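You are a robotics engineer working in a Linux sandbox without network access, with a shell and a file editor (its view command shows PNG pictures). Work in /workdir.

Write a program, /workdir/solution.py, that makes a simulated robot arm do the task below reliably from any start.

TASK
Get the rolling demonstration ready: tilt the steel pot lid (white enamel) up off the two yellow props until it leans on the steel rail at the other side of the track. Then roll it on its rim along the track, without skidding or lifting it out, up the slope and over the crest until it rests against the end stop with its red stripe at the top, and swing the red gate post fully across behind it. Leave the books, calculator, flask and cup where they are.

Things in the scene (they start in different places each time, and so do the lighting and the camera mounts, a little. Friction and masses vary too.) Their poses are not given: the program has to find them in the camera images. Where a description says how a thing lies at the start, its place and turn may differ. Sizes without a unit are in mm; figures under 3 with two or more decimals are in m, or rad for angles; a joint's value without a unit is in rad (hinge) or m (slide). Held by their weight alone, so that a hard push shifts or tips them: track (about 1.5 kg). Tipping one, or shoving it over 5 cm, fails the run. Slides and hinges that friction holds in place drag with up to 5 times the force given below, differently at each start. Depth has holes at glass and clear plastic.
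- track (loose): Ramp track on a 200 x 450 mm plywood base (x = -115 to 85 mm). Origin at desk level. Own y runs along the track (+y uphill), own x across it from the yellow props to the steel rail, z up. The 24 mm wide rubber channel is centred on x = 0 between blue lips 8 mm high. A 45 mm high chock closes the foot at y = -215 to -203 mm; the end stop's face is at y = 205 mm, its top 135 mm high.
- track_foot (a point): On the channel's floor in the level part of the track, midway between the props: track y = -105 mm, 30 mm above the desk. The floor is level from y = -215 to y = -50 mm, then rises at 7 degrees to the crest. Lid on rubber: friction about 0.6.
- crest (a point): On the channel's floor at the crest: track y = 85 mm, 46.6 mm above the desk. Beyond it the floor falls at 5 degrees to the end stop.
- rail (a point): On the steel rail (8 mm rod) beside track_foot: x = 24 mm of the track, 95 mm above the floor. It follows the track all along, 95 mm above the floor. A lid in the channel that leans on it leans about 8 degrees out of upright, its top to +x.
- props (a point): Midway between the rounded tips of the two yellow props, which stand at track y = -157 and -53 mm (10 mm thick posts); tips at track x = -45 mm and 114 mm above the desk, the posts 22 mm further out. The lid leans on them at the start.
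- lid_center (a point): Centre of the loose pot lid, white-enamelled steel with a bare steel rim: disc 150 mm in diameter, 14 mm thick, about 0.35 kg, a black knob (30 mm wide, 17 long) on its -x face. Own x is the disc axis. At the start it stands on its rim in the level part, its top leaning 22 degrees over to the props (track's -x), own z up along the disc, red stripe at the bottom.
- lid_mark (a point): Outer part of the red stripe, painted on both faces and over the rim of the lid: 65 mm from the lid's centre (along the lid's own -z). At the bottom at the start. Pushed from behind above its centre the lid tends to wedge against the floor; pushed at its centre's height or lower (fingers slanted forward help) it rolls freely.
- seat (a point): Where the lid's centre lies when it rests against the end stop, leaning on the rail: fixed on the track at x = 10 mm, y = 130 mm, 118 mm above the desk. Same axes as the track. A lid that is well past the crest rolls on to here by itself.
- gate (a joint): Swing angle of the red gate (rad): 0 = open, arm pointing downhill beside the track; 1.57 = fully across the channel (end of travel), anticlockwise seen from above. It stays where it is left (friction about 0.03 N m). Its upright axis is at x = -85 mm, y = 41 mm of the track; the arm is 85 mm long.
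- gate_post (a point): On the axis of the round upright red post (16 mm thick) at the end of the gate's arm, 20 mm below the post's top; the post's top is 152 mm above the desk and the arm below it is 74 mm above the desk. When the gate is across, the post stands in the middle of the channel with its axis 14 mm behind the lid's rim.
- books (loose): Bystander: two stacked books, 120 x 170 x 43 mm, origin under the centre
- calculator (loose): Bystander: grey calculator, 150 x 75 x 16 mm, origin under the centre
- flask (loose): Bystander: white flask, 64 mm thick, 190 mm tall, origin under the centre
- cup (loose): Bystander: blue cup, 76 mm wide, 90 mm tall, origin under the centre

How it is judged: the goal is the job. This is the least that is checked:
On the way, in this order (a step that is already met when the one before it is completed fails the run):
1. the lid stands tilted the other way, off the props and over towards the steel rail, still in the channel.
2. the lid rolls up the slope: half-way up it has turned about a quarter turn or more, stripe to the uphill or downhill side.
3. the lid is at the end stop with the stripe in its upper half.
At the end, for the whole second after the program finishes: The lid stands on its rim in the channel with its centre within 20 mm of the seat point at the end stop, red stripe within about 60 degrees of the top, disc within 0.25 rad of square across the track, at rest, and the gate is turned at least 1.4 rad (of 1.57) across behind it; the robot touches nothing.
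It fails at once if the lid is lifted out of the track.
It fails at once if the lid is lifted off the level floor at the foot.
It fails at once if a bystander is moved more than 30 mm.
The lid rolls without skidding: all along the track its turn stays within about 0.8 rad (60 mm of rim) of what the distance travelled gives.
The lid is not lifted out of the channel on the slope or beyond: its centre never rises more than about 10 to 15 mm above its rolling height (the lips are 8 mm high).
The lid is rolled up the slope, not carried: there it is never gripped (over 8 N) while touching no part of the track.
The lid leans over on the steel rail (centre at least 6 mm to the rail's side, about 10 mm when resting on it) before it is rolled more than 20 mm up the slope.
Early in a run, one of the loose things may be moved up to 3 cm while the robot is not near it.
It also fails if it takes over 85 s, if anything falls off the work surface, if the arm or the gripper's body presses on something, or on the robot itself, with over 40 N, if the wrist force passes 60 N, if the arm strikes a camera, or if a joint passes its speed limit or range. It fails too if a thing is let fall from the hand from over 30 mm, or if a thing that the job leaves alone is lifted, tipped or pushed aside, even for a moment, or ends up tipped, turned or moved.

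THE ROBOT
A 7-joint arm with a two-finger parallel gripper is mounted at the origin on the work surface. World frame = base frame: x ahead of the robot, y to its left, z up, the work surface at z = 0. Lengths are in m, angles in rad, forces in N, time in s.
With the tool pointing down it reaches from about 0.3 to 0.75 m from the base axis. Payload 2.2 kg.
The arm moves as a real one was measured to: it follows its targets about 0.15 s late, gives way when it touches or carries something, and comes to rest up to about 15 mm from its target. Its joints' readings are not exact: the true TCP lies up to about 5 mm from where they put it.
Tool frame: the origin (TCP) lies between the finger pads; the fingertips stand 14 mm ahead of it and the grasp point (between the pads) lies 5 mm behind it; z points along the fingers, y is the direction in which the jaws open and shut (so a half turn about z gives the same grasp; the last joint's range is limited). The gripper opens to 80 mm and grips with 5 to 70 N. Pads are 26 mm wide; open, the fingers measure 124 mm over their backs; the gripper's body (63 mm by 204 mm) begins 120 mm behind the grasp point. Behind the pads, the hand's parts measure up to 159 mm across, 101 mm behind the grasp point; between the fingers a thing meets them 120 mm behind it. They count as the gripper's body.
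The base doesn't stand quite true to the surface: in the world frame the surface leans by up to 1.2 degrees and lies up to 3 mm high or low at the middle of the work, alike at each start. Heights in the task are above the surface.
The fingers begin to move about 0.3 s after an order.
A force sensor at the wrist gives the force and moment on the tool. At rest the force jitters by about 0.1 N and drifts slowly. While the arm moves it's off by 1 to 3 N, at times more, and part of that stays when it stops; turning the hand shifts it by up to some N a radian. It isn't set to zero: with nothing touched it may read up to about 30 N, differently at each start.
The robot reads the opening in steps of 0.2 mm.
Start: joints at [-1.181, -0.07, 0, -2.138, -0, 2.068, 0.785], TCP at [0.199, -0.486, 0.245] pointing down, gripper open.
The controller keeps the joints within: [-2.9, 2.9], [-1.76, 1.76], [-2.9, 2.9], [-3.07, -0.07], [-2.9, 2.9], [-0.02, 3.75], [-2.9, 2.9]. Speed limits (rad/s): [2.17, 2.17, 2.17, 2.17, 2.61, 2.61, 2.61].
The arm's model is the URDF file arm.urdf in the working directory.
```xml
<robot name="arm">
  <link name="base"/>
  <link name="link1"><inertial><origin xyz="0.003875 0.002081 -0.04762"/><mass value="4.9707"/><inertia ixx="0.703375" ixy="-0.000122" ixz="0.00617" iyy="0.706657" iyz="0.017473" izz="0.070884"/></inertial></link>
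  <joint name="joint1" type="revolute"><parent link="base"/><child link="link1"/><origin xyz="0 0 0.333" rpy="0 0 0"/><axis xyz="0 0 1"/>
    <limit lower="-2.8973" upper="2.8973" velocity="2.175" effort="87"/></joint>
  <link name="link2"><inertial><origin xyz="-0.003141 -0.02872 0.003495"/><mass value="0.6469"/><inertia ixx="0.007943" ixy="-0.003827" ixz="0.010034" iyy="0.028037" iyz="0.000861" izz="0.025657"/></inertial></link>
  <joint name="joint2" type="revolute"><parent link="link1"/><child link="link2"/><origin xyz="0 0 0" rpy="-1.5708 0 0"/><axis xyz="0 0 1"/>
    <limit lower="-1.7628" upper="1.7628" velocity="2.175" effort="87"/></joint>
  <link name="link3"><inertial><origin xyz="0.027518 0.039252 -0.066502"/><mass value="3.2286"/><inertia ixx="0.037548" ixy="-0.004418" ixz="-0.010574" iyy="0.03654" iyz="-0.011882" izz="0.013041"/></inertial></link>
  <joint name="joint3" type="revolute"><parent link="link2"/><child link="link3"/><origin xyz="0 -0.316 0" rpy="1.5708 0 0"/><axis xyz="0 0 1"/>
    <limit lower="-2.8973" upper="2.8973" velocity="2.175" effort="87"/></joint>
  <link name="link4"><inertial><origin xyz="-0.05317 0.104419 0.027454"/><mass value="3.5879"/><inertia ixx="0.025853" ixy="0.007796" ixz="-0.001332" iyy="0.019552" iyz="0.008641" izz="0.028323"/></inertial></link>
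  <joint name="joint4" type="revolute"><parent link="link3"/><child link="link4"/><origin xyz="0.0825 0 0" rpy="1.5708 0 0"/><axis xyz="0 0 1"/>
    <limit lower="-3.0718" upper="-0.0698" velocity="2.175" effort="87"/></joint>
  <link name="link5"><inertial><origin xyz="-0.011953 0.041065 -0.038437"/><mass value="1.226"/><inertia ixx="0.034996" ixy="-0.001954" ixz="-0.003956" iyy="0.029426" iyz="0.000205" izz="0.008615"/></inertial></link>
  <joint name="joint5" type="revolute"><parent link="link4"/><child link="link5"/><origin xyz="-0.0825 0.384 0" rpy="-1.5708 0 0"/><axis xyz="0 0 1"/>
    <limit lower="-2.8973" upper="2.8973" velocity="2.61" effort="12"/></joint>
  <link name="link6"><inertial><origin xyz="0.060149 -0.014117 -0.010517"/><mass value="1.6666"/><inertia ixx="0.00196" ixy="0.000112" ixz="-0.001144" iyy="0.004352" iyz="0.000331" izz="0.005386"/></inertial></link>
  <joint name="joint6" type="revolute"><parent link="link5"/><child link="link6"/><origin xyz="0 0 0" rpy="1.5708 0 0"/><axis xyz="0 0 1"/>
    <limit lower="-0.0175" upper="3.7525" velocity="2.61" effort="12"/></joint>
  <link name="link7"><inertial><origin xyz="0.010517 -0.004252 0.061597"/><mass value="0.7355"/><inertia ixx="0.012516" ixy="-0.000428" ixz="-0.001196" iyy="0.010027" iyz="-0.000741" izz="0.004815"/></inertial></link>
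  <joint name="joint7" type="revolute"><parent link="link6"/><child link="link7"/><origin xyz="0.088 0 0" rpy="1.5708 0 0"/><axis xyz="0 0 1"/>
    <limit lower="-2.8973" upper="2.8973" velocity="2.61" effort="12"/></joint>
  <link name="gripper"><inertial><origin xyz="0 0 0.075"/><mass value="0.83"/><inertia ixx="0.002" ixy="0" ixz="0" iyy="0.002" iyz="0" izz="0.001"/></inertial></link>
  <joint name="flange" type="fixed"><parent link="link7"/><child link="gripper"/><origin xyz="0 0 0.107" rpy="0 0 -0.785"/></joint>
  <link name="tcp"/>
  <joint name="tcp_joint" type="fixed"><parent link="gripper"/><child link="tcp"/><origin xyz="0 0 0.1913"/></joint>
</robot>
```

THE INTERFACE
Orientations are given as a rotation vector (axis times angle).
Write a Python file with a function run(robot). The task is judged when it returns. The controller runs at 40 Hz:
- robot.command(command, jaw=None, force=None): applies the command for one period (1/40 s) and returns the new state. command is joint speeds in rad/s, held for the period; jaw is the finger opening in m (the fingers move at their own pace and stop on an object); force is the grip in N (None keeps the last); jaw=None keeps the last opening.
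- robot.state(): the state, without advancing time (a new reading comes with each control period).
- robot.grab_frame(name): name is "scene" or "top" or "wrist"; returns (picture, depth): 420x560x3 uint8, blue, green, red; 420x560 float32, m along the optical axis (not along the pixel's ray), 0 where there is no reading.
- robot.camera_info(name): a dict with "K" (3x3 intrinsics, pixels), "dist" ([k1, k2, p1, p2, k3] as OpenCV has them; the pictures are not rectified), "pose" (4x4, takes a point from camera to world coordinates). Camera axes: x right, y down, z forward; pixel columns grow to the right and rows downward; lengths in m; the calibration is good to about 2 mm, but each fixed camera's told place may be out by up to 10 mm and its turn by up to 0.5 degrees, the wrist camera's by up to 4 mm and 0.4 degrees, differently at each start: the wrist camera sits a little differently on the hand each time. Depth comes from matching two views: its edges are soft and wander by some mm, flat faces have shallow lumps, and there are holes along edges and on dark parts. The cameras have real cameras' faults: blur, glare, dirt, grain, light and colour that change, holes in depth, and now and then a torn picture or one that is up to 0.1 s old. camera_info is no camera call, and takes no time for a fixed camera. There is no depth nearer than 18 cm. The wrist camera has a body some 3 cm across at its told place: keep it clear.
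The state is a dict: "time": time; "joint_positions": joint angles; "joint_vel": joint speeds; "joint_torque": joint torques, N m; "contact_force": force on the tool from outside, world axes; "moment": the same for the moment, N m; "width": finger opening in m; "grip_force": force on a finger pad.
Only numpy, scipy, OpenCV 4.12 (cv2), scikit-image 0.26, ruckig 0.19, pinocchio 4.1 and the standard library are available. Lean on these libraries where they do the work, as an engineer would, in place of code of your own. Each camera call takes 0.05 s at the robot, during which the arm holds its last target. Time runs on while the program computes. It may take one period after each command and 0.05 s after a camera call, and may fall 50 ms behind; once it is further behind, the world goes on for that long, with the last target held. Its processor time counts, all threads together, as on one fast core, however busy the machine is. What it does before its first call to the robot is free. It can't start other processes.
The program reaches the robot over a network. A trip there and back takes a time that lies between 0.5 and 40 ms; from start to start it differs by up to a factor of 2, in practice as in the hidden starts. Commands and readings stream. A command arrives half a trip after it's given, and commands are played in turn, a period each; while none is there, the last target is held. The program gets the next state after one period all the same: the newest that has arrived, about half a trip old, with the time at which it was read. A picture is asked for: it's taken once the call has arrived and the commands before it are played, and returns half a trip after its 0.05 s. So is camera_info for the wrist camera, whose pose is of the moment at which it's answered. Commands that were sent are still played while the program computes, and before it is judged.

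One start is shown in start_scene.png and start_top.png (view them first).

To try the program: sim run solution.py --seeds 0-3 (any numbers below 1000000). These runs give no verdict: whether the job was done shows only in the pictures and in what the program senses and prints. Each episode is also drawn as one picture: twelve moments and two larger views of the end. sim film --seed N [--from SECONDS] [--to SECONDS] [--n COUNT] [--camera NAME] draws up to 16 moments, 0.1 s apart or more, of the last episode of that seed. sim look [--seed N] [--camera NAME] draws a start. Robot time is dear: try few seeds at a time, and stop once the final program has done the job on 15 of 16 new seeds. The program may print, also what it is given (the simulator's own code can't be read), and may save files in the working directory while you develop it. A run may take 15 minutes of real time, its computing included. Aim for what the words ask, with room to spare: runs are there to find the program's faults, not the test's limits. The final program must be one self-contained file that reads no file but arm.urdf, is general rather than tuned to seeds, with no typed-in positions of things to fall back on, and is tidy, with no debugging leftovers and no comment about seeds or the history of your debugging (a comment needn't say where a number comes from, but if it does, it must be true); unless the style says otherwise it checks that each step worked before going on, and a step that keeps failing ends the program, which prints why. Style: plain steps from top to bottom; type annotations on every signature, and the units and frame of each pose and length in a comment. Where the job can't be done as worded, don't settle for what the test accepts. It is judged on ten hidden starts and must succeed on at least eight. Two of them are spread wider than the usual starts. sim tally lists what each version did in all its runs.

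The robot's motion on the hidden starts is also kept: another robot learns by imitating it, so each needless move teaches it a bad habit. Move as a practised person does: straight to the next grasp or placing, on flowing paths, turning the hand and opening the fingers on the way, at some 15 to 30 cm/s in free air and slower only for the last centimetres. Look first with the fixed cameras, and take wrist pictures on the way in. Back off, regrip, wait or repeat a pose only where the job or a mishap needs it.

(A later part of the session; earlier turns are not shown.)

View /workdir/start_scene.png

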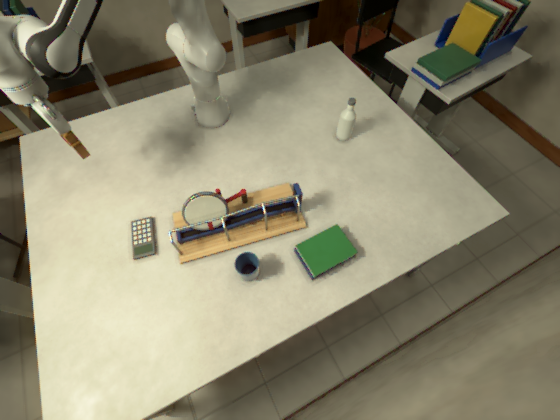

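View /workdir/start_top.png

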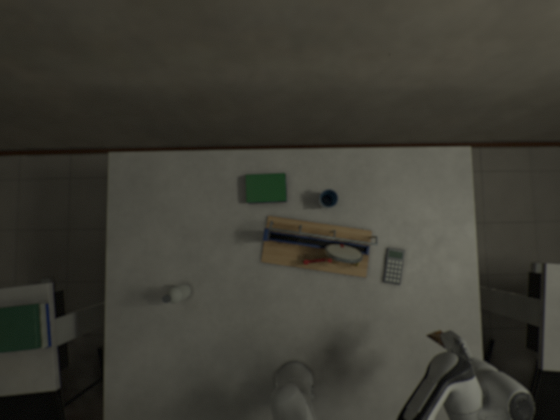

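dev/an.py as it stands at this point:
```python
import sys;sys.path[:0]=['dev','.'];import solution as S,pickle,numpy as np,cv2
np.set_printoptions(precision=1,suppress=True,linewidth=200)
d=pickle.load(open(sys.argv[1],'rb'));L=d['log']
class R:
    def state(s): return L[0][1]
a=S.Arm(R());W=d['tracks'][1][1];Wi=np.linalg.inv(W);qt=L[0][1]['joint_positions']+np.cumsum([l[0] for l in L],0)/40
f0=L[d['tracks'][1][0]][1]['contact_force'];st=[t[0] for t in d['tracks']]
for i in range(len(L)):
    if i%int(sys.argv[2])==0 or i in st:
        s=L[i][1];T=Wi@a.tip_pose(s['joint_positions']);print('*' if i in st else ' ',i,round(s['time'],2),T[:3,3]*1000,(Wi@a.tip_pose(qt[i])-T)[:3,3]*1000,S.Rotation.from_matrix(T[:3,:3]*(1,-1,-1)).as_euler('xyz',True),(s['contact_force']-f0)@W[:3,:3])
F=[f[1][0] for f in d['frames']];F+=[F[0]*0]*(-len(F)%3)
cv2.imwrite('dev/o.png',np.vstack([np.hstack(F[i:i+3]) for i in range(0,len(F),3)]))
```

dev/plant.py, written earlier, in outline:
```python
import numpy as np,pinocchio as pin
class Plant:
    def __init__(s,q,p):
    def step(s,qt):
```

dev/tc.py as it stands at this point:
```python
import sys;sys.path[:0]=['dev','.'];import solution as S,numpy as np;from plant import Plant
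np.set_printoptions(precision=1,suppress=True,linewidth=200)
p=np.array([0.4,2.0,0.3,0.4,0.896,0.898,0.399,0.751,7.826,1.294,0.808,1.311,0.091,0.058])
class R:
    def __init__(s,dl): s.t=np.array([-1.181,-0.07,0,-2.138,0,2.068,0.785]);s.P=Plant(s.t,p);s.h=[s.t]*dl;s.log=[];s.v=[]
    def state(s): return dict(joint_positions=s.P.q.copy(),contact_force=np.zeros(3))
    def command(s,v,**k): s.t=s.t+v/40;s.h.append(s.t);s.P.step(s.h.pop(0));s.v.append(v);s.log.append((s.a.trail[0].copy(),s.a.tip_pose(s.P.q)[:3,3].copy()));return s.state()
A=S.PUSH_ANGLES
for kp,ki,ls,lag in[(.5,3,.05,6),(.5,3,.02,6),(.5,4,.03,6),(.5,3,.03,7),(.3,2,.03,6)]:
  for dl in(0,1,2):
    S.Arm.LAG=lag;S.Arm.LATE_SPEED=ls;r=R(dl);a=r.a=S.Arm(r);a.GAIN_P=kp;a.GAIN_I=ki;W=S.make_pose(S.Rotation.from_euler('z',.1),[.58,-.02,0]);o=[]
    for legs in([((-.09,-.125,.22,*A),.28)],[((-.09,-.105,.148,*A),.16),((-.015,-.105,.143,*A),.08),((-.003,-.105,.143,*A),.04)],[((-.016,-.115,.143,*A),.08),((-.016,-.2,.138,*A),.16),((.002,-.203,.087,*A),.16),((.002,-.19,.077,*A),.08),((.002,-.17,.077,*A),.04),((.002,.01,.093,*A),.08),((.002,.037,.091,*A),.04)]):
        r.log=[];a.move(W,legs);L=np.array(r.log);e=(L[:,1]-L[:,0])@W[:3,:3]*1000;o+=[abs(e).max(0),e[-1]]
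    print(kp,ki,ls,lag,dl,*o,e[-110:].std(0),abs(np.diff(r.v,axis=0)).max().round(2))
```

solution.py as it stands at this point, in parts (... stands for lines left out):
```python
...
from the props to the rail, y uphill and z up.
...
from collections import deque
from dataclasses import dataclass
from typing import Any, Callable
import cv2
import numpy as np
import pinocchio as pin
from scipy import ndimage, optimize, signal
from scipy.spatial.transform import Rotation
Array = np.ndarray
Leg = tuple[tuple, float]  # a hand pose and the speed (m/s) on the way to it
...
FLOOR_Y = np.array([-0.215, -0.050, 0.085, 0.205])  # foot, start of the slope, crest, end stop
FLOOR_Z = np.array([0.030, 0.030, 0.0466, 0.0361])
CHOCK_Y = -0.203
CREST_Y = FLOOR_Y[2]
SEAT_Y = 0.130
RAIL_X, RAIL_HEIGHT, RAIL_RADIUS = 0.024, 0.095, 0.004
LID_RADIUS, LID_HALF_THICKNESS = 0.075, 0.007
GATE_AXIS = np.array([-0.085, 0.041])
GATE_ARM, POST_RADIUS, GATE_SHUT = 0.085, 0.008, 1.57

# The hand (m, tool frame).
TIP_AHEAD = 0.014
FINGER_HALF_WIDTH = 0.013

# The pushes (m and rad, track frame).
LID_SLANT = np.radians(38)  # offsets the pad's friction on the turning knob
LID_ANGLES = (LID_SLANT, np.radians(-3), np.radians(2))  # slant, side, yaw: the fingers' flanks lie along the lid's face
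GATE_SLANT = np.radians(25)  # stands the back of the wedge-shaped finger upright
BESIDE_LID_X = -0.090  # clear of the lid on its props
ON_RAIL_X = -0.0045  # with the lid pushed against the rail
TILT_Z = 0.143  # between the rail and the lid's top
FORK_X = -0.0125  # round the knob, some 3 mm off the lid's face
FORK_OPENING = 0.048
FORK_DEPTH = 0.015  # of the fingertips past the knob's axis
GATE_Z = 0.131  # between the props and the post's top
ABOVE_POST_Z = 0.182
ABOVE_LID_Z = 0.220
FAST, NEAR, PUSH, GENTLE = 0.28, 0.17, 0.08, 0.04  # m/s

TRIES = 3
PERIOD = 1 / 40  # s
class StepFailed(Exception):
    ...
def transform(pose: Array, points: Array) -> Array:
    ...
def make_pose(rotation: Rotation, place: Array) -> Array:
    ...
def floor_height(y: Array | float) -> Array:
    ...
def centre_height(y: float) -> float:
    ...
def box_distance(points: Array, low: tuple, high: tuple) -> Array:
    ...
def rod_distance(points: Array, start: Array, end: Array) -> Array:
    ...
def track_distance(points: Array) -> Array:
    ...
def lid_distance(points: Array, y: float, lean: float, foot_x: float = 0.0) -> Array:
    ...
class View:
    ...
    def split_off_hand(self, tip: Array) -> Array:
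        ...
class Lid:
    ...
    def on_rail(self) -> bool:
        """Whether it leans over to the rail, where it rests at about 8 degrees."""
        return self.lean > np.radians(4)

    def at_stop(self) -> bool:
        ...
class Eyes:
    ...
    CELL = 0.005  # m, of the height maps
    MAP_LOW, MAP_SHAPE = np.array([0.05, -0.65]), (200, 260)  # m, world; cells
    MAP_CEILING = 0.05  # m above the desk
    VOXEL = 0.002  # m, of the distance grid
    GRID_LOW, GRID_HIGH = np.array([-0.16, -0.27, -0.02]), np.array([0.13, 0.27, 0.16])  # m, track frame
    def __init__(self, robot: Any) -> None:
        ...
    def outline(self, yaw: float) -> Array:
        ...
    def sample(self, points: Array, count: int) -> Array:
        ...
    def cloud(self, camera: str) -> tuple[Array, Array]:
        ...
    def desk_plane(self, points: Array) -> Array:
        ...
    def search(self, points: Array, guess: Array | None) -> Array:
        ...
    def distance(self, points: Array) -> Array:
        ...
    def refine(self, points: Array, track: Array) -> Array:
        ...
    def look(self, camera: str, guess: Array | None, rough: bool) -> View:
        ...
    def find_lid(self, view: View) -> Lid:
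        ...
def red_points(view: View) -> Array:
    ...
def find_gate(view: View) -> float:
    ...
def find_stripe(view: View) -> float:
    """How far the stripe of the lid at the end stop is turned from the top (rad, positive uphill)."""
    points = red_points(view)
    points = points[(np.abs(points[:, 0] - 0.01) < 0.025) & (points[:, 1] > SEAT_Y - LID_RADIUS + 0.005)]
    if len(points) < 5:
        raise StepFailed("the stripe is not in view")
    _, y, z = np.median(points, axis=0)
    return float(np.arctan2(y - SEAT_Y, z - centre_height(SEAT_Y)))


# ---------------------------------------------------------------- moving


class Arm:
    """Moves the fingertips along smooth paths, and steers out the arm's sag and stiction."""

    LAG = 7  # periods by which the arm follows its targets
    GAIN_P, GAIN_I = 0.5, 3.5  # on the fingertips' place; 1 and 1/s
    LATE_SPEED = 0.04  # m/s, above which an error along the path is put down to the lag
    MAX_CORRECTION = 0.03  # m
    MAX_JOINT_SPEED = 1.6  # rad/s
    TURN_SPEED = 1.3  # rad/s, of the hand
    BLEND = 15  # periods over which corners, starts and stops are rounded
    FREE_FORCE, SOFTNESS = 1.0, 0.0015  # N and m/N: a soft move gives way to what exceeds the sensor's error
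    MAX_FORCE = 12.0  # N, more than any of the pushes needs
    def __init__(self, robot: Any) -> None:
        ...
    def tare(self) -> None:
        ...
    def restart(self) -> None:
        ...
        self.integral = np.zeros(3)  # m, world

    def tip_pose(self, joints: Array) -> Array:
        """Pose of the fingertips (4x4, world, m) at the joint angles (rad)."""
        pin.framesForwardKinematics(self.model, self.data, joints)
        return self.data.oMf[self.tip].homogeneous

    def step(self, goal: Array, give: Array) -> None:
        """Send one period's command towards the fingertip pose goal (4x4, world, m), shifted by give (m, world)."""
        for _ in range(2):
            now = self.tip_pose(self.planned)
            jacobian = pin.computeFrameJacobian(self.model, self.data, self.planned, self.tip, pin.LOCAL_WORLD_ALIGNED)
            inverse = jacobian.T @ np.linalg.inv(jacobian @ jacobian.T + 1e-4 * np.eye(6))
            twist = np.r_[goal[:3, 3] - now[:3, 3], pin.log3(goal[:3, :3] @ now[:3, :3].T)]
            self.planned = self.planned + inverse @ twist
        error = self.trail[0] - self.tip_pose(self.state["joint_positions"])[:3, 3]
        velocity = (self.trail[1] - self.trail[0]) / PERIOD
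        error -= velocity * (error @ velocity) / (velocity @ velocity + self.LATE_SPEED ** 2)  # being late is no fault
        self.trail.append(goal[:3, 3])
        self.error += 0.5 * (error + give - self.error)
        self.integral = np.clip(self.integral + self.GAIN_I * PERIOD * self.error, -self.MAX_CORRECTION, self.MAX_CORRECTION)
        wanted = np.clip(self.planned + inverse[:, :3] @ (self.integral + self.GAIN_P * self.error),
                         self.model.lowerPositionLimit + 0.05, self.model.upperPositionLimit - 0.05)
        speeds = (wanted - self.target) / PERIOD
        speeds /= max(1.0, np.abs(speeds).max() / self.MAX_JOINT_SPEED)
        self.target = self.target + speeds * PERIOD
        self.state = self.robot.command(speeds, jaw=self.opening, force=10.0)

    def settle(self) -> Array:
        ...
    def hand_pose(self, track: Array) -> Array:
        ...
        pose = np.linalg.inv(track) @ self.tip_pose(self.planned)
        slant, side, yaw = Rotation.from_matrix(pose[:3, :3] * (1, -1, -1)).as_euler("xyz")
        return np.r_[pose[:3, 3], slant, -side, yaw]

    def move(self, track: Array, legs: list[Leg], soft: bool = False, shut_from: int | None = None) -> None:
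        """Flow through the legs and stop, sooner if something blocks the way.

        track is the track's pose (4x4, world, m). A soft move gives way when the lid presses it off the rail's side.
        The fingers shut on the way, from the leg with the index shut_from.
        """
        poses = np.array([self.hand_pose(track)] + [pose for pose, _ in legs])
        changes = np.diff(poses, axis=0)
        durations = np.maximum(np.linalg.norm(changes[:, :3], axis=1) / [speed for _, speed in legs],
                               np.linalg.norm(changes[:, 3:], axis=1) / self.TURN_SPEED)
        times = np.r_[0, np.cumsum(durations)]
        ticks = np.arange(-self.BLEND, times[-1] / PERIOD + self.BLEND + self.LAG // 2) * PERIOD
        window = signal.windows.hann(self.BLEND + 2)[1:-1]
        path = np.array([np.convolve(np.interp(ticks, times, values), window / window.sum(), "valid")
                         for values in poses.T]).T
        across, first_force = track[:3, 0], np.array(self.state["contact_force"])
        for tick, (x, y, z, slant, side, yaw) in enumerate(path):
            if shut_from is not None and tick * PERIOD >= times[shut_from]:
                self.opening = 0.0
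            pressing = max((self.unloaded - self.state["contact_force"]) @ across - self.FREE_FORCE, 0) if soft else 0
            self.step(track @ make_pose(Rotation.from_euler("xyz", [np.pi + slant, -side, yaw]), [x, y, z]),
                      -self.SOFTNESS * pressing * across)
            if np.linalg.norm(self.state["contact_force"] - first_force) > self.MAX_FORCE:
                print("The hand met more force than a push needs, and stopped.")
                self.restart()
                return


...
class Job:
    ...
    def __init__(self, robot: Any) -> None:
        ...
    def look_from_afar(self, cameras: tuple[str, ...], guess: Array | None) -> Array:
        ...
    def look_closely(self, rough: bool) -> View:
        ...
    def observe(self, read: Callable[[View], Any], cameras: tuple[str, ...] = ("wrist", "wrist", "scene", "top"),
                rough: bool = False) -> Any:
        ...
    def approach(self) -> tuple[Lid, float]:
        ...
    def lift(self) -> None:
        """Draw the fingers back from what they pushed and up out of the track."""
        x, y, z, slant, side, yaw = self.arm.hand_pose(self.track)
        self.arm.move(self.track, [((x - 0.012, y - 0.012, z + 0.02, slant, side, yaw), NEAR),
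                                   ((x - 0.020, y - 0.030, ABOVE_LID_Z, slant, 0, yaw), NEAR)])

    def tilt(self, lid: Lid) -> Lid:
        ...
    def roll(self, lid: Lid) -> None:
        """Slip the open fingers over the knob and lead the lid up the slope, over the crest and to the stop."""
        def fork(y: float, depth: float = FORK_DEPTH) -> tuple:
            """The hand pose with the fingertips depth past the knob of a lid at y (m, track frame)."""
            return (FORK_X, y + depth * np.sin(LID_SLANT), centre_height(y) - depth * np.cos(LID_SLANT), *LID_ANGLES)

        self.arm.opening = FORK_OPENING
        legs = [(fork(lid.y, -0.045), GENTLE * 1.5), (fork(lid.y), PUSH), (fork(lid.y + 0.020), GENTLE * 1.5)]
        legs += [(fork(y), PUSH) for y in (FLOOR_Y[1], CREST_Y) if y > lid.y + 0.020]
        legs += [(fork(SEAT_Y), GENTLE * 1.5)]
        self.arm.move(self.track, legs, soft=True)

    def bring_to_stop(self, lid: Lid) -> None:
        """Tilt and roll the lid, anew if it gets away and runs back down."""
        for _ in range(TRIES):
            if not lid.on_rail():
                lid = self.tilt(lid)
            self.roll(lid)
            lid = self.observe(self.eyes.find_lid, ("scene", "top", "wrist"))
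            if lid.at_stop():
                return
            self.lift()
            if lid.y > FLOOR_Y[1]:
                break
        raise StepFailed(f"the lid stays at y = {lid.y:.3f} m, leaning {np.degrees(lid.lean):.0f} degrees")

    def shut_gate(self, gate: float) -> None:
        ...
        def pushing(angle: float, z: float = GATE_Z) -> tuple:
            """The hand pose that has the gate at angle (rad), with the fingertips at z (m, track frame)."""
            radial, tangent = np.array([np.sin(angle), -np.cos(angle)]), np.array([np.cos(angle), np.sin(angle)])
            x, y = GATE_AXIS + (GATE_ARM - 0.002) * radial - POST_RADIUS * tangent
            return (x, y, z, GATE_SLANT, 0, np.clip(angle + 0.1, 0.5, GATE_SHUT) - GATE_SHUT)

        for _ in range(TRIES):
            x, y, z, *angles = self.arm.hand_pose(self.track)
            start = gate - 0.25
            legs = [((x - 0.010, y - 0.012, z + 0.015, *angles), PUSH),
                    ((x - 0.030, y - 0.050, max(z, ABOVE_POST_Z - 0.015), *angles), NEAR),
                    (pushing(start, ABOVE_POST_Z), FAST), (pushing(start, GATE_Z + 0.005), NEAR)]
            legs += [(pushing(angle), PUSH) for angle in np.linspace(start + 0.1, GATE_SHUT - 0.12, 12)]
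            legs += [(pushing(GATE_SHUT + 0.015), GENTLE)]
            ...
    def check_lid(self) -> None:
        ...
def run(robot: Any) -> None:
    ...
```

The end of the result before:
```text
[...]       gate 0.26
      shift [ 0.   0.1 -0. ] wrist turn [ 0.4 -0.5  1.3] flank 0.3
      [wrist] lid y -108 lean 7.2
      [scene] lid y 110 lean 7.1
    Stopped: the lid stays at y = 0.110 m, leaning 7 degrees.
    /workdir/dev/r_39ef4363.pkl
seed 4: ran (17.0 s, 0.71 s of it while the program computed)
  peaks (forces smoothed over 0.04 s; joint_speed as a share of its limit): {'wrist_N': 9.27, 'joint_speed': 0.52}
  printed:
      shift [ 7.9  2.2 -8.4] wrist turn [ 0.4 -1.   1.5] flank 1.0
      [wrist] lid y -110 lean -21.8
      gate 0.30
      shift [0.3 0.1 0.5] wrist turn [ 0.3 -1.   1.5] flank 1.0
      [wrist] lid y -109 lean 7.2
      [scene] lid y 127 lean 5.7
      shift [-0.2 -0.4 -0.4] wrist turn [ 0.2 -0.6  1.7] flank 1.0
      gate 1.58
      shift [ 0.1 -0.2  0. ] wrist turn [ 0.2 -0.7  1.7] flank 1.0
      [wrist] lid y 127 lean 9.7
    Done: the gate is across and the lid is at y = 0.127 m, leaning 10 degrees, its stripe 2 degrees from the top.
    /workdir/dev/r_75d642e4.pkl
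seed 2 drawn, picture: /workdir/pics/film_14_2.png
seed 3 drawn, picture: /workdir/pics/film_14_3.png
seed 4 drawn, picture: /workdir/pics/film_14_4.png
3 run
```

```bash
cd /workdir; python dev/an.py dev/r_39ef4363.pkl 5 | sed -n 30,100p; python dev/an.py dev/r_75d642e4.pkl 5 | sed -n 30,130p; sim film --seed 3 --from 5.5 --to 11.5 --n 16 --camera wrist
```

View /workdir/pics/part_4_3.png

```text
  140 4.27 [ -51.7 -106.7  145.9] [18.7 -5.  -7.1] [38.1  2.3  2. ] [0.5 0.2 0.4]
  145 4.39 [ -40.8 -107.   142.2] [17.9 -5.3 -2.7] [38.1  2.1  1.9] [-0.6  0.   0.2]
  150 4.52 [ -28.6 -108.6  140.1] [15.1 -3.3  1.6] [38.   1.8  1.7] [-0.3  0.5 -0.4]
  155 4.64 [ -16.1 -110.1  140.6] [ 8.9 -0.5  2.5] [37.6  1.4  1.5] [-0.2  0.6  0.2]
  160 4.77 [  -7.1 -109.8  142.1] [3.3 0.3 1.3] [37.4  1.3  1.4] [-0.1  0.3  0.1]
  165 4.89 [  -4.6 -109.3  142.5] [0.7 0.2 0.8] [37.3  1.7  1.6] [-1.6  0.1  1.3]
  170 5.02 [  -4.7 -109.4  142.5] [0.7 0.9 0.9] [37.5  1.9  1.7] [-1.5 -0.1  1. ]
* 173 5.17 [  -4.7 -109.3  142.6] [1.  1.2 0.9] [37.5  1.9  1.7] [-1.5 -0.3  0.4]
  175 5.22 [  -4.7 -109.3  142.6] [1.  1.4 1. ] [37.5  1.9  1.7] [-1.5 -0.3  0.4]
  180 5.35 [  -4.7 -109.2  142.6] [0.5 0.9 1. ] [37.5  1.9  1.7] [-1.4 -0.5  0.5]
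  185 5.47 [  -4.7 -109.3  142.6] [-1.2 -3.4  0.7] [37.5  1.9  1.7] [-1.5 -0.3  0.5]
  190 5.6 [  -5.  -109.5  142.9] [ -3.  -11.1  -0.3] [37.5  2.   1.7] [-0.9  1.3  0.6]
  195 5.72 [  -5.6 -114.9  142.4] [ -4.8 -13.7  -0.7] [37.2  2.   1.6] [-0.1  0.9  1.3]
  200 5.85 [  -7.3 -124.8  141. ] [-6.1 -8.1 -1.3] [37.   2.1  1. ] [-0.1 -0.   0.3]
  205 5.97 [  -9.9 -132.1  139.2] [-4.9  2.  -5.1] [37.1  2.4  0.5] [ 0.2 -0.3  0.5]
  210 6.1 [ -11.3 -132.3  135.6] [-4.   8.9 -9.4] [37.4  2.7  0.4] [ 0.4 -0.5  0.6]
  215 6.22 [ -13.7 -126.7  129.8] [ -1.1   9.7 -11.9] [37.9  3.2  0.8] [-0.5 -0.3  0.2]
  220 6.35 [ -16.8 -117.8  122.9] [  4.5   5.8 -14.1] [38.5  3.9  1.4] [-0.3  1.  -0.2]
  225 6.47 [ -16.1 -111.4  114.6] [  6.    4.1 -15. ] [38.6  4.1  1.5] [-0.  -0.   0.5]
  230 6.6 [ -14.1 -106.8  105.4] [  4.4   5.6 -12.5] [38.5  4.1  1.6] [0.4 0.1 1.2]
  235 6.72 [ -13.1 -101.7   96.6] [ 3.3  8.4 -5.4] [38.5  4.2  1.6] [ 0.5  0.3 -0.4]
  240 6.85 [-12.5 -95.2  91.8] [ 2.7 10.1  0.3] [38.5  4.2  1.9] [-0.5 -0.  -0.2]
  245 6.97 [-12.7 -89.   90.2] [ 1.4 12.7  3.4] [38.7  4.3  2.3] [-2.  -1.4  0.6]
  250 7.1 [-13.  -82.4  90.2] [ 2.3 16.4  5. ] [38.8  4.3  2.7] [-1.2 -1.4  0.1]
  255 7.22 [-13.4 -75.2  91.4] [ 1.8 19.8  4.5] [38.5  4.1  3.1] [-1.2 -2.1 -1.9]
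  260 7.35 [-13.7 -66.8  92.3] [ 2.4 22.3  4.1] [38.   4.   3.4] [-2.3 -4.   1.1]
  265 7.47 [-13.6 -57.4  93.5] [ 2.3 23.8  3.1] [37.7  3.9  3.6] [-1.2 -3.6  2. ]
  270 7.6 [-13.6 -44.7  94.9] [ 3.  21.7  1.8] [37.9  3.9  3.7] [-1.9 -3.   2.3]
  275 7.72 [-13.8 -33.   94.9] [ 2.7 20.3  2.4] [37.9  4.   3.8] [-1.9 -3.7  2. ]
  280 7.85 [-13.8 -23.2  94.5] [ 2.7 20.8  4.6] [37.8  3.9  3.8] [-1.9 -4.2  1.8]
  285 7.97 [-13.6 -13.   95.6] [ 2.6 20.9  5.6] [37.9  3.9  3.7] [-1.9 -3.1  1.3]
  290 8.1 [-13.3  -2.3  98. ] [ 2.5 20.5  4.4] [38.   3.8  3.8] [-1.3 -3.1  1.5]
  295 8.22 [-13.1   9.2 100.1] [ 2.3 19.2  2.9] [38.   3.8  3.8] [-1.6 -2.4  1.5]
  300 8.35 [-13.1  20.1 100.9] [ 2.2 18.4  3.1] [38.1  3.8  3.8] [-0.8 -2.4  1.6]
  305 8.47 [-13.1  30.8 101.2] [ 2.7 17.5  4.4] [38.2  3.8  3.8] [-1.1 -2.1  1.4]
  310 8.6 [-13.   40.9 102.3] [ 2.8 17.3  5.1] [38.2  3.8  3.8] [-1.  -2.1  1.3]
  315 8.72 [-12.8  50.6 104.5] [ 2.6 17.7  4.1] [38.2  3.8  3.8] [-1.  -2.2  1. ]
  320 8.85 [-12.7  60.6 106.4] [ 2.1 17.7  2.8] [38.2  3.8  3.9] [-1.4 -2.1  1.3]
  325 8.97 [-12.8  71.4 107.2] [ 2.5 16.9  3. ] [38.2  3.8  3.9] [ 0.2 -2.1  1.1]
  330 9.1 [-12.9  81.8 107.4] [ 2.8 15.8  4.1] [38.2  3.8  3.9] [-0.6 -1.9  1.1]
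  335 9.22 [-12.9  90.9 108.5] [ 2.8 14.9  3.4] [38.2  3.8  3.9] [-1.4 -2.   1.3]
  340 9.35 [-12.8  99.2 109.9] [ 2.4 14.2  1.1] [38.2  3.8  3.8] [-1.5 -1.8  1.4]
  345 9.47 [-13.  108.  109.6] [ 2.8 12.7 -0. ] [38.3  3.8  3.8] [-0.9 -1.4  1.3]
  350 9.6 [-13.2 116.3 107.7] [ 3.5 11.5  1.2] [38.3  3.8  3.8] [-1.4 -1.2  1.5]
  355 9.72 [-13.4 122.5 106.3] [ 3.3 12.6  2.7] [38.3  3.9  3.8] [-1.7 -2.2  1.7]
  360 9.85 [-13.4 128.6 106.5] [ 3.4 12.9  2.3] [38.3  3.9  3.8] [-1.6 -2.4  1.8]
  365 9.97 [-13.5 135.8 106.9] [3.7 8.1 1.1] [38.3  3.9  3.8] [-1.7 -1.7  1.5]
  370 10.1 [-13.6 140.4 106.4] [4.  3.1 1. ] [38.2  3.9  3.8] [-1.3 -0.7  1.5]
* 373 10.34 [-13.5 141.  105.6] [4.3 1.9 2. ] [38.1  3.9  3.6] [-1.6 -1.   1.2]
  375 10.39 [-13.5 141.  105.6] [4.5 1.5 2.2] [38.1  3.9  3.6] [-1.6 -0.9  1.4]
  380 10.52 [-13.5 141.  105.6] [ 3.6 -0.7  4.7] [38.1  3.9  3.6] [-1.7 -1.   1.4]
  385 10.64 [-13.4 140.8 105.8] [-2.1 -7.3 15.8] [38.1  3.8  3.6] [-1.9  0.5 -0.9]
  390 10.77 [-12.6 137.4 108.9] [ -8.7 -10.6  31.2] [37.9  3.6  3.3] [-1.9  1.8 -2.1]
  395 10.89 [-11.2 127.6 123.1] [-17.7  -3.9  36.9] [37.4  2.9  2.6] [ 0.4 -0.  -1.6]
  400 11.02 [-14.4 119.8 146.8] [-23.7   1.8  33.9] [37.3  2.3  2.1] [ 0.8 -0.7  0.6]
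  405 11.14 [-23.8 117.7 170.1] [-18.    0.8  31.4] [37.2  2.   1.9] [-0.  -0.1 -0.5]
  410 11.27 [-31.7 116.2 191.5] [-9.1 -1.8 25.7] [36.9  1.4  1.8] [-0.8  0.5 -0.3]
  415 11.39 [-34.5 112.  210. ] [-4.5  0.7 11.9] [36.4  0.7  1.6] [-0.1 -0.   1.1]
  420 11.52 [-35.2 108.4 218.1] [-2.5  4.9  4.8] [36.1  0.3  1.4] [-0.2 -0.   1.1]
  140 4.21 [ -52.3 -109.7  146. ] [22.8  2.  -5.4] [37.3  3.1  2.8] [ 0.2 -0.3  0. ]
  145 4.33 [ -41.6 -109.8  143.1] [22.3  2.1 -2.1] [37.4  2.9  2.9] [ 0.1 -0.1 -0.7]
  150 4.46 [ -30.2 -109.4  142.2] [20.2  1.5 -0.3] [37.6  2.8  2.8] [ 0.1 -0.4 -0.7]
  155 4.58 [ -18.7 -109.3  143.1] [15.4  1.  -1. ] [37.6  2.6  2.7] [ 0.3  0.4 -0.7]
  160 4.71 [  -9.9 -109.4  143.5] [10.5  0.7 -2. ] [37.7  2.5  2.5] [ 0.7 -0.2 -0.2]
  165 4.83 [  -4.6 -109.6  142.8] [ 6.1  0.8 -1.3] [37.8  2.4  2.4] [-0.7  0.1  1.2]
  170 4.96 [  -4.3 -109.4  142.4] [ 1.   0.3 -0.4] [37.9  2.6  2.4] [-5.1 -1.3  3.3]
* 173 5.16 [  -4.5 -109.3  142.3] [-0.3  0.  -0.1] [37.9  2.6  2.4] [-2.7 -0.9  1.9]
  175 5.21 [  -4.5 -109.3  142.3] [ 0.4 -0.1  0.1] [37.9  2.6  2.4] [-2.6 -0.8  1.9]
  180 5.33 [  -4.6 -109.3  142.3] [-0.4 -1.5  0.3] [37.9  2.6  2.4] [-2.3 -0.9  1.9]
  185 5.46 [  -4.6 -109.5  142.3] [-2.8 -6.4  0.3] [37.9  2.6  2.4] [-2.2  1.   1.3]
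  190 5.58 [  -5.  -111.2  141.9] [ -4.  -12.5   0.6] [37.9  2.6  2.2] [-0.8  1.7  0.5]
  195 5.71 [  -5.4 -118.5  141.2] [ -6.4 -12.5   1. ] [37.8  2.7  1.4] [0.3 0.4 0.6]
  200 5.83 [  -6.5 -128.8  140.2] [-8.5 -5.2 -0. ] [37.5  2.7  0.7] [ 0.2 -1.  -0.1]
  205 5.96 [  -7.9 -134.7  139.4] [-9.6  5.4 -5.5] [37.4  2.6  0.5] [ 0.2 -1.3  0.1]
  210 6.08 [ -12.7 -132.4  136. ] [ -4.9   9.4 -10.3] [37.7  3.   0.7] [ 0.3 -0.7  0.3]
  215 6.21 [ -19.6 -125.4  130.3] [  6.2   8.  -13.4] [38.1  3.8  1.4] [-0.   0.3 -0.1]
  220 6.33 [ -20.1 -119.1  122.8] [ 11.7   6.7 -15.1] [38.   4.1  1.9] [-0.4 -0.5  0.2]
  225 6.46 [ -17.5 -114.2  112.4] [ 11.2   8.2 -12.7] [37.7  4.2  2.1] [ 0.1 -0.4 -0.7]
  230 6.58 [ -15.6 -108.8  102.3] [10.4 10.5 -7.4] [37.5  4.3  2.3] [-0.1 -0.2 -0.7]
  235 6.71 [ -13.5 -101.6   95.9] [ 8.5 11.2 -1.9] [37.7  4.3  2.5] [ 0.4 -0.5 -0.8]
  240 6.83 [-12.2 -94.   94.2] [ 5.3 11.1 -0.6] [37.8  4.3  2.9] [-1.6 -0.9  0.2]
  245 6.96 [-12.8 -88.3  93.6] [ 6.3 14.5 -0.2] [38.   4.3  3.2] [-1.2 -2.2  0.6]
  250 7.08 [-13.1 -81.2  92.2] [ 5.3 17.6  2. ] [38.1  4.2  3.3] [-5.1 -6.6  3. ]
  255 7.21 [-13.3 -77.1  91.4] [ 3.1 24.5  4.2] [37.8  4.3  3.3] [-3.  -7.8  2.7]
  260 7.33 [-13.3 -64.9  92.7] [ 4.1 23.3  3.5] [38.   4.1  3.4] [-1.9 -4.7  2.2]
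  265 7.46 [-13.3 -50.8  93.8] [ 3.  19.3  2.7] [38.   4.1  3.6] [-2.9 -4.6  2.6]
  270 7.58 [-13.4 -39.3  94.4] [ 3.5 17.8  3. ] [38.   4.   3.7] [-1.5 -3.3  1. ]
  275 7.71 [-13.3 -27.6  94.6] [ 3.9 16.   4.3] [38.2  3.9  3.7] [-1.7 -4.1  2.2]
  280 7.83 [-13.2 -20.7  95. ] [ 3.2 19.2  5.9] [37.9  4.   3.6] [-1.6 -5.1  1. ]
  285 7.96 [-12.9 -10.9  97.3] [ 2.9 19.7  5. ] [38.1  3.9  3.6] [-2.1 -3.6  1.1]
  290 8.08 [-12.7   0.7  99.3] [ 2.6 18.3  3.8] [38.1  3.9  3.7] [-1.1 -4.1  0.5]
  295 8.21 [-12.7  13.3 100.5] [ 2.9 15.5  3.6] [38.2  3.8  3.7] [-0.3 -2.6  0.6]
  300 8.33 [-12.6  23.3 100.8] [ 2.9 15.1  4.9] [38.2  3.8  3.8] [-1.7 -2.8  0.9]
  305 8.46 [-12.5  31.5 102. ] [ 1.8 17.   5.4] [38.1  3.9  3.7] [-1.8 -3.6  0.8]
  310 8.58 [-12.3  42.3 104.1] [ 1.8 16.2  4.3] [38.3  3.8  3.7] [-0.6 -2.9 -0.2]
  315 8.71 [-12.4  54.7 105.6] [ 2.1 13.5  3.8] [38.4  3.7  3.8] [-0.4 -1.3  0.4]
  320 8.83 [-12.5  64.5 106.3] [ 2.3 13.2  4.4] [38.3  3.8  3.8] [-0.7 -2.   0.2]
  325 8.96 [-12.4  72.9 107.3] [ 2.3 14.7  4.9] [38.3  3.8  3.8] [ 0.  -2.3  0.5]
  330 9.08 [-12.4  82.6 108.6] [ 2.5 14.4  4.6] [38.3  3.7  3.7] [ 0.2 -1.7  0.7]
  335 9.21 [-12.8  93.5 109.6] [ 3.1 11.4  3.4] [38.3  3.7  3.8] [ 0.1 -0.7  0.6]
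  340 9.33 [-13.1 102.2 110.3] [3.8 9.8 1.8] [38.2  3.6  3.8] [ 0.3 -0.5  0.2]
  345 9.46 [-13.1 108.9 110.9] [ 4.3 10.3 -0.4] [38.1  3.5  3.7] [ 0.4 -0.8  0.3]
  350 9.58 [-13.2 115.3 111.5] [ 4.9 11.2 -3.1] [38.1  3.4  3.7] [ 0.5 -0.6  0.2]
  355 9.71 [-13.6 122.5 111.5] [ 5.8 11.4 -5.8] [38.   3.4  3.6] [ 0.2 -0.4  0.7]
  360 9.83 [-14.1 129.5 109.3] [ 7.2 10.4 -5.2] [37.9  3.3  3.6] [ 0.7 -0.3 -0.2]
  365 9.96 [-14.7 135.1 105.7] [ 8.9  7.  -1.1] [37.7  3.3  3.6] [ 0.2 -0.5 -0.3]
  370 10.08 [-14.1 137.9 104.3] [9.5 5.1 1.9] [37.6  3.3  3.5] [-0.3  0.2 -0.7]
* 373 10.32 [-12.3 138.4 105.6] [7.3 4.7 0.7] [37.6  3.3  3.2] [-0.9 -0.3 -0.7]
  375 10.37 [-12.3 138.4 105.6] [7.  4.8 0.7] [37.6  3.3  3.2] [-0.9 -0.2 -0.6]
  380 10.49 [-12.3 138.5 105.6] [6.3 4.3 2. ] [37.6  3.3  3.2] [-0.8 -0.6 -0.6]
  385 10.62 [-12.3 138.5 105.6] [3.2 0.9 7. ] [37.6  3.3  3.2] [-0.9 -0.5 -0.6]
  390 10.74 [-12.2 138.4 105.7] [-2.  -5.3 15.5] [37.6  3.3  3.2] [-1.2 -0.4 -1.1]
  395 10.87 [-11.7 137.  108.2] [ -9.7 -13.8  25.6] [37.5  3.1  3.1] [-1.6  1.1 -1.6]
  400 10.99 [-11.1 129.3 118.6] [-21.1 -17.9  29.6] [37.4  2.7  2.8] [ 0.9  1.4 -1.2]
  405 11.12 [-16.3 115.9 135.3] [-29.  -16.9  25.5] [37.5  2.7  2.4] [ 0.5 -0.5  0.4]
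  410 11.24 [-28.6 102.  150.4] [-26.3 -18.7  17.9] [37.4  2.9  1.9] [ 0.1 -0.5  0.4]
  415 11.37 [-41.3  89.1 160.1] [-19.8 -23.6  13.9] [37.   2.9 -1. ] [-0.4 -0.1 -0.1]
  420 11.49 [-54.   76.9 167.4] [ -9.6 -32.1  10.4] [36.2  3.6 -7. ] [ 0.7  0.3 -1.1]
  425 11.62 [-59.9  58.7 173. ] [ -6.6 -34.9   5.6] [ 34.3   3.4 -15.3] [-1.3 -0.2 -0.2]
  430 11.74 [-63.9  38.3 175.9] [ -8.4 -34.2   3. ] [ 32.2   2.9 -24.3] [-0.9  0.1  0.3]
  435 11.87 [-69.8  20.2 175.3] [ -8.5 -35.6   5.9] [ 30.1   2.7 -33.2] [-1.4 -0.9  0.4]
  440 11.99 [-75.5   3.8 175.9] [ -7.5 -36.6   6. ] [ 28.2   2.6 -42.3] [-0.5 -0.4  0.4]
  445 12.12 [-79.8 -11.4 179.1] [ -5.3 -29.7  -8.1] [ 26.9   2.5 -51. ] [-1.1  0.1  0.6]
  450 12.24 [-85.8 -25.9 174.2] [ -1.3 -24.6 -18.7] [ 25.6   1.7 -56.7] [-1.4  1.5  0.8]
  455 12.37 [-92.7 -41.1 160. ] [ 12.  -11.1 -18.9] [ 24.4   0.8 -59.3] [-1.  -0.5  0.8]
  460 12.49 [-93.3 -51.  147.1] [24.   6.5 -9.4] [ 24.2   0.4 -60.9] [-2.3 -1.4 -0.3]
  465 12.62 [-85.1 -47.5 140.1] [24.6  9.1 -7.1] [ 24.1   0.2 -61.1] [-1.7  0.1  0.2]
  470 12.74 [-73.9 -37.9 136.7] [24.  -0.  -6.8] [ 24.3   0.3 -60.5] [-2.1  1.2  0.2]
  475 12.87 [-64.  -34.2 133.3] [24.7 -3.4 -3.8] [ 24.4   0.3 -58.7] [-2.5  1.3  0.3]
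  480 12.99 [-51.1 -36.6 132.6] [20.9  4.2 -2.8] [ 24.8  -0.3 -54.8] [-1.9 -0.1  0.2]
  485 13.12 [-38.1 -36.3 132.8] [13.4 14.7 -3.6] [ 24.9  -0.8 -49. ] [-1.9 -0.7 -0.5]
  490 13.24 [-28.4 -28.2 132.3] [ 8.5 16.6 -3.4] [ 24.9  -0.8 -42.5] [-1.3 -0.8  0.2]
  495 13.37 [-22.1 -17.1 131.3] [ 7.6 13.6 -2.1] [ 24.8  -0.8 -35.7] [-1.6 -0.4  0.2]
  500 13.49 [-16.9  -7.2 131.3] [ 7.8 11.6 -1.8] [ 24.6  -0.9 -28.9] [-1.  -1.1  0.2]
  505 13.62 [-11.7   1.  131.7] [ 6.9 12.2 -2.5] [ 24.4  -0.9 -22. ] [-1.8 -0.3 -0.6]
  510 13.74 [ -7.1   9.8 131.7] [ 5.1 12.3 -2.6] [ 24.3  -0.9 -15.1] [-1.1 -1.8  0.3]
  515 13.87 [ -3.1  18.4 131.3] [ 1.8 10.4 -2.1] [24.3 -0.8 -8.8] [-0.3 -0.7 -0.3]
  520 13.99 [ -0.   24.1 130. ] [-2.  10.  -0.1] [24.5 -0.6 -4.7] [ 0.3 -0.8  0.8]
  525 14.12 [  0.9  29.1 128.8] [-4.3  8.   2.6] [24.8 -0.5 -2.8] [ 0.9 -0.7  0.1]
  530 14.24 [  1.   29.6 128.9] [-5.6  9.4  3.8] [24.5 -0.6 -2.1] [ 0.5 -4.3  0.2]
* 534 14.34 [  1.   29.8 128.9] [-6.4 11.3  4.7] [24.5 -0.7 -1.9] [ 0.6 -5.6 -0.2]
  535 14.37 [  1.   29.8 128.9] [-6.6 11.7  4.9] [24.4 -0.7 -1.9] [ 0.8 -5.9  0.1]
  540 14.49 [  0.9  30.  128.9] [-8.5 12.5  7.3] [24.4 -0.7 -1.8] [ 1.1 -7.4 -0.3]
  545 14.62 [  1.   30.1 129.2] [-14.9   8.9  17.2] [24.4 -0.8 -1.7] [ 1.4 -7.6 -2.2]
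  550 14.74 [ -0.7  30.5 132.7] [-20.5   2.4  31.4] [24.3 -0.7 -1.5] [ 2.1 -6.3 -4. ]
  555 14.87 [ -7.4  30.4 146.6] [-18.   -5.2  36.6] [24.3 -0.3 -0.7] [ 1.3 -0.2 -1.6]
  560 14.99 [-14.4  27.2 169.5] [-13.8 -13.1  32.6] [24.1 -0.2 -0.2] [-0.4  0.9  0.2]
  565 15.12 [-19.2  15.8 192.4] [-10.1  -8.4  25.2] [23.9 -0.4 -0.6] [-0.   0.4  0.2]
  570 15.24 [-22.1   5.6 210.9] [-6.7  2.2 12.2] [23.9 -0.5 -0.9] [ 0.4 -1.9  1.1]
  575 15.37 [-23.7   4.2 219.7] [-4.3  4.7  4.1] [24.  -0.6 -0.8] [ 0.5 -0.2  1.4]
  580 15.49 [-24.6   5.  220.3] [-3.1  3.7  3.4] [24.  -0.5 -0.7] [ 0.  -0.1  0.3]
picture: /workdir/pics/part_4_3.png
```

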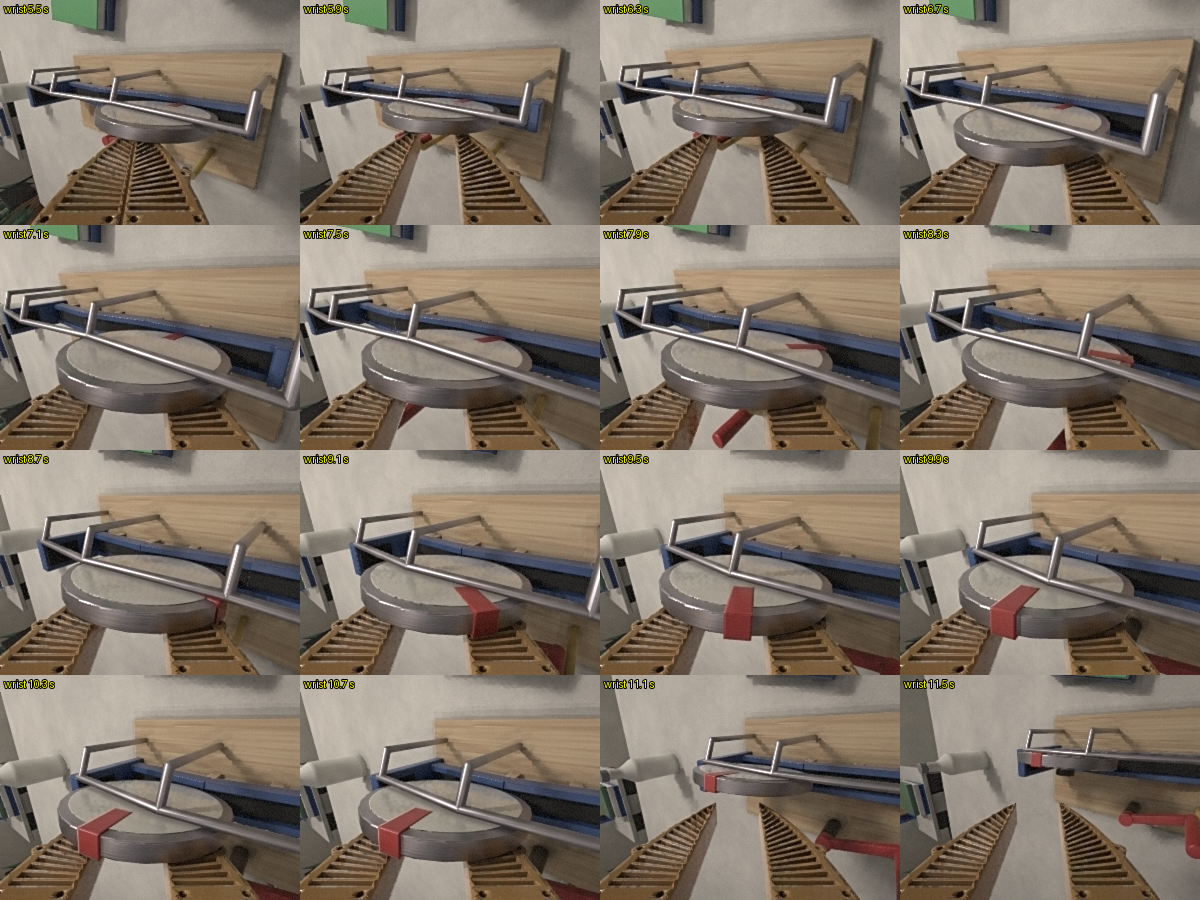

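```bash
cd /workdir; python - <<'E'
s=open('solution.py').read()
def rep(a,b):
    global s
    assert a in s,a
    s=s.replace(a,b)
rep("FORK_X = -0.0125  # round the knob, some 3 mm off the lid's face","FORK_X = -0.0142  # round the knob, just off the lid's face")
rep("FORK_OPENING = 0.048","FORK_OPENING = 0.046")
rep("FORK_DEPTH = 0.015","FORK_DEPTH = 0.014")
rep("GATE_Z = 0.131","GATE_BEHIND = 0.011  # of the fingertips, from the post's axis\nGATE_Z = 0.131")
rep("- POST_RADIUS * tangent","- GATE_BEHIND * tangent")
rep("GATE_ARM, POST_RADIUS, GATE_SHUT = 0.085, 0.008, 1.57","GATE_ARM, GATE_SHUT = 0.085, 1.57")
rep("GATE_SHUT + 0.015","GATE_SHUT + 0.01")
rep("start = gate - 0.25","start = gate - 0.22")
rep("np.radians(4)","np.radians(5)")
rep('''    def step(self, goal: Array, give: Array) -> None:
        """Send one period's command towards the fingertip pose goal (4x4, world, m), shifted by give (m, world)."""''','''    def step(self, goal: Array) -> None:
        """Send one period's command towards the fingertip pose goal (4x4, world, m)."""''')
rep("(error + give - self.error)","(error - self.error)")
rep("    FREE_FORCE, SOFTNESS = 1.0, 0.0015  # N and m/N: a soft move gives way to what exceeds the sensor's error\n","    RUB_FORCE, GIVE_RATE, MAX_GIVE = 0.9, 0.006, 0.004  # N, m/s per N above it, m: how a soft move gives way\n")
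rep(s[s.index("            pressing = max("):s.index("            if np.linalg.norm(self.state[\"contact_force\"] - first")],'''            if soft:
                rub = (self.unloaded - self.state["contact_force"]) @ across - self.RUB_FORCE
                give = min(give + self.GIVE_RATE * PERIOD * max(rub, 0), self.MAX_GIVE)
            self.step(track @ make_pose(Rotation.from_euler("xyz", [np.pi + slant, -side, yaw]), [x - give, y, z]))
''')
rep('''across, first_force = track[:3, 0], np.array(self.state["contact_force"])''','''across, first_force, give = track[:3, 0], np.array(self.state["contact_force"]), 0.0''')
rep("A soft move gives way when the lid presses it off the rail's side.","A soft move backs away from the rail if it presses towards it.")
rep("(fork(SEAT_Y), GENTLE * 1.5)]","(fork(SEAT_Y + 0.006), GENTLE * 1.5)]")
rep('''            if lid.at_stop():
                return
            self.lift()
''','''            if lid.y > CREST_Y + 0.015 and abs(lid.lean) < 0.25:  # at the stop, or rolling on to it once let go
                return
            self.lift()
''')
rep("(x - 0.012, y - 0.012, z + 0.02, slant, side, yaw), NEAR","(x - 0.006, y - 0.016, z + 0.010, slant, side, yaw), PUSH")
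rep("self.GAIN_I * PERIOD * self.error,","self.GAIN_I * PERIOD * self.error / (1 + velocity @ velocity / self.CALM ** 2),")
rep("    MAX_CORRECTION =","    CALM = 10\n    MAX_CORRECTION =")
open('solution.py','w').write(s)
E
cat > dev/tc.py <<'E'
import sys;sys.path[:0]=['dev','.'];import solution as S,numpy as np;from plant import Plant
from scipy.spatial import cKDTree
from multiprocessing import Pool
np.set_printoptions(precision=1,suppress=True,linewidth=200)
p=np.array([0.4,2.0,0.3,0.4,0.896,0.898,0.399,0.751,7.826,1.294,0.808,1.311,0.091,0.058])
class R:
    def __init__(s,dl): s.t=np.array([-1.181,-0.07,0,-2.138,0,2.068,0.785]);s.P=Plant(s.t,p);s.h=[s.t]*dl;s.log=[];s.v=[]
    def state(s): return dict(joint_positions=s.P.q.copy(),joint_vel=s.P.v.copy(),contact_force=np.zeros(3))
    def command(s,v,**k): s.t=s.t+v/40;s.h.append(s.t);s.P.step(s.h.pop(0));s.v.append(v);s.log.append((s.a.trail[-1].copy(),s.a.tip_pose(s.P.q)[:3,3].copy(),s.P.q.copy()));return s.state()
S.Eyes=lambda r:None
def go(W,dl):
    r=R(dl);j=S.Job(r);r.a=j.arm;j.track=W;ans=[S.Lid(-.1,.12),1.57]
    j.observe=lambda *a,**k:(j.arm.settle(),ans.pop(0))[1];o=[]
    for f in(lambda:(j.arm.move(W,[((-.095,-.115,.22,*S.LID_ANGLES),.28)]),j.arm.settle()),lambda:j.tilt(S.Lid(-.1,-.38)),lambda:j.roll(S.Lid(-.1,.12)),lambda:j.shut_gate(.2)):
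        n=len(r.log);f();a=np.array([l[0] for l in r.log[n:]]);b=np.array([l[1] for l in r.log[n:]])
        a=np.array([np.interp(np.arange(0,len(a)-1,.05),np.arange(len(a)),c) for c in a.T]).T
        d=cKDTree(a).query(b)[0]*1000;o+=[d.max(),np.sqrt((d**2).mean())]
    return o,r
def ev(c):
    S.Arm.GAIN_P,S.Arm.GAIN_I,S.Arm.CALM,S.Arm.LAG=c
    o=[go(S.make_pose(S.Rotation.from_euler('z',a),[x,y,0]),dl)[0] for a,x,y,dl in[(.2,.66,.07,1),(-.24,.54,-.11,2),(0,.58,0,0)]]
    return c,np.mean(o,0),np.max(o,0)[::2]
if __name__=='__main__':
    for x in Pool(4).map(ev,[(.5,3.5,10,7),(.5,3.5,.1,7),(.5,3.5,.15,7),(.5,2,10,7),(.8,2,10,7),(.8,3,.1,7),(.8,2,.1,7),(.3,2,.1,7),(.8,3,.1,6),(1,2,.1,7),(.8,1.2,10,7),(.65,2.5,.12,7)]):print(*x)
E
OMP_NUM_THREADS=1 python dev/tc.py
```

```text
multiprocessing.pool.RemoteTraceback: 
"""
Traceback (most recent call last):
  File "/workdir/dev/tc.py", line 21, in ev
    o=[go(S.make_pose(S.Rotation.from_euler('z',a),[x,y,0]),dl)[0] for a,x,y,dl in[(.2,.66,.07,1),(-.24,.54,-.11,2),(0,.58,0,0)]]
       ~~^^^^^^^^^^^^^^^^^^^^^^^^^^^^^^^^^^^^^^^^^^^^^^^^^^^^^^
  File "/workdir/dev/tc.py", line 15, in go
    n=len(r.log);f();a=np.array([l[0] for l in r.log[n:]]);b=np.array([l[1] for l in r.log[n:]])
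                 ~^^
  File "/workdir/dev/tc.py", line 14, in <lambda>
    for f in(lambda:(j.arm.move(W,[((-.095,-.115,.22,*S.LID_ANGLES),.28)]),j.arm.settle()),lambda:j.tilt(S.Lid(-.1,-.38)),lambda:j.roll(S.Lid(-.1,.12)),lambda:j.shut_gate(.2)):
                                                                                                  ~~~~~~^^^^^^^^^^^^^^^^^
  File "/workdir/solution.py", line 507, in tilt
    lid = self.observe(self.eyes.find_lid)
                       ^^^^^^^^^^^^^^^^^^
AttributeError: 'NoneType' object has no attribute 'find_lid'
"""

The above exception was the direct cause of the following exception:

Traceback (most recent call last):
  File "/workdir/dev/tc.py", line 24, in <module>
    for x in Pool(4).map(ev,[(.5,3.5,10,7),(.5,3.5,.1,7),(.5,3.5,.15,7),(.5,2,10,7),(.8,2,10,7),(.8,3,.1,7),(.8,2,.1,7),(.3,2,.1,7),(.8,3,.1,6),(1,2,.1,7),(.8,1.2,10,7),(.65,2.5,.12,7)]):print(*x)
             ~~~~~~~~~~~^^^^^^^^^^^^^^^^^^^^^^^^^^^^^^^^^^^^^^^^^^^^^^^^^^^^^^^^^^^^^^^^^^^^^^^^^^^^^^^^^^^^^^^^^^^^^^^^^^^^^^^^^^^^^^^^^^^^^^^^^^^^^^^^^^^^^^^^^^^^^^^^^^^^^^^^^^^^^^^^^^
AttributeError: 'NoneType' object has no attribute 'find_lid'
```

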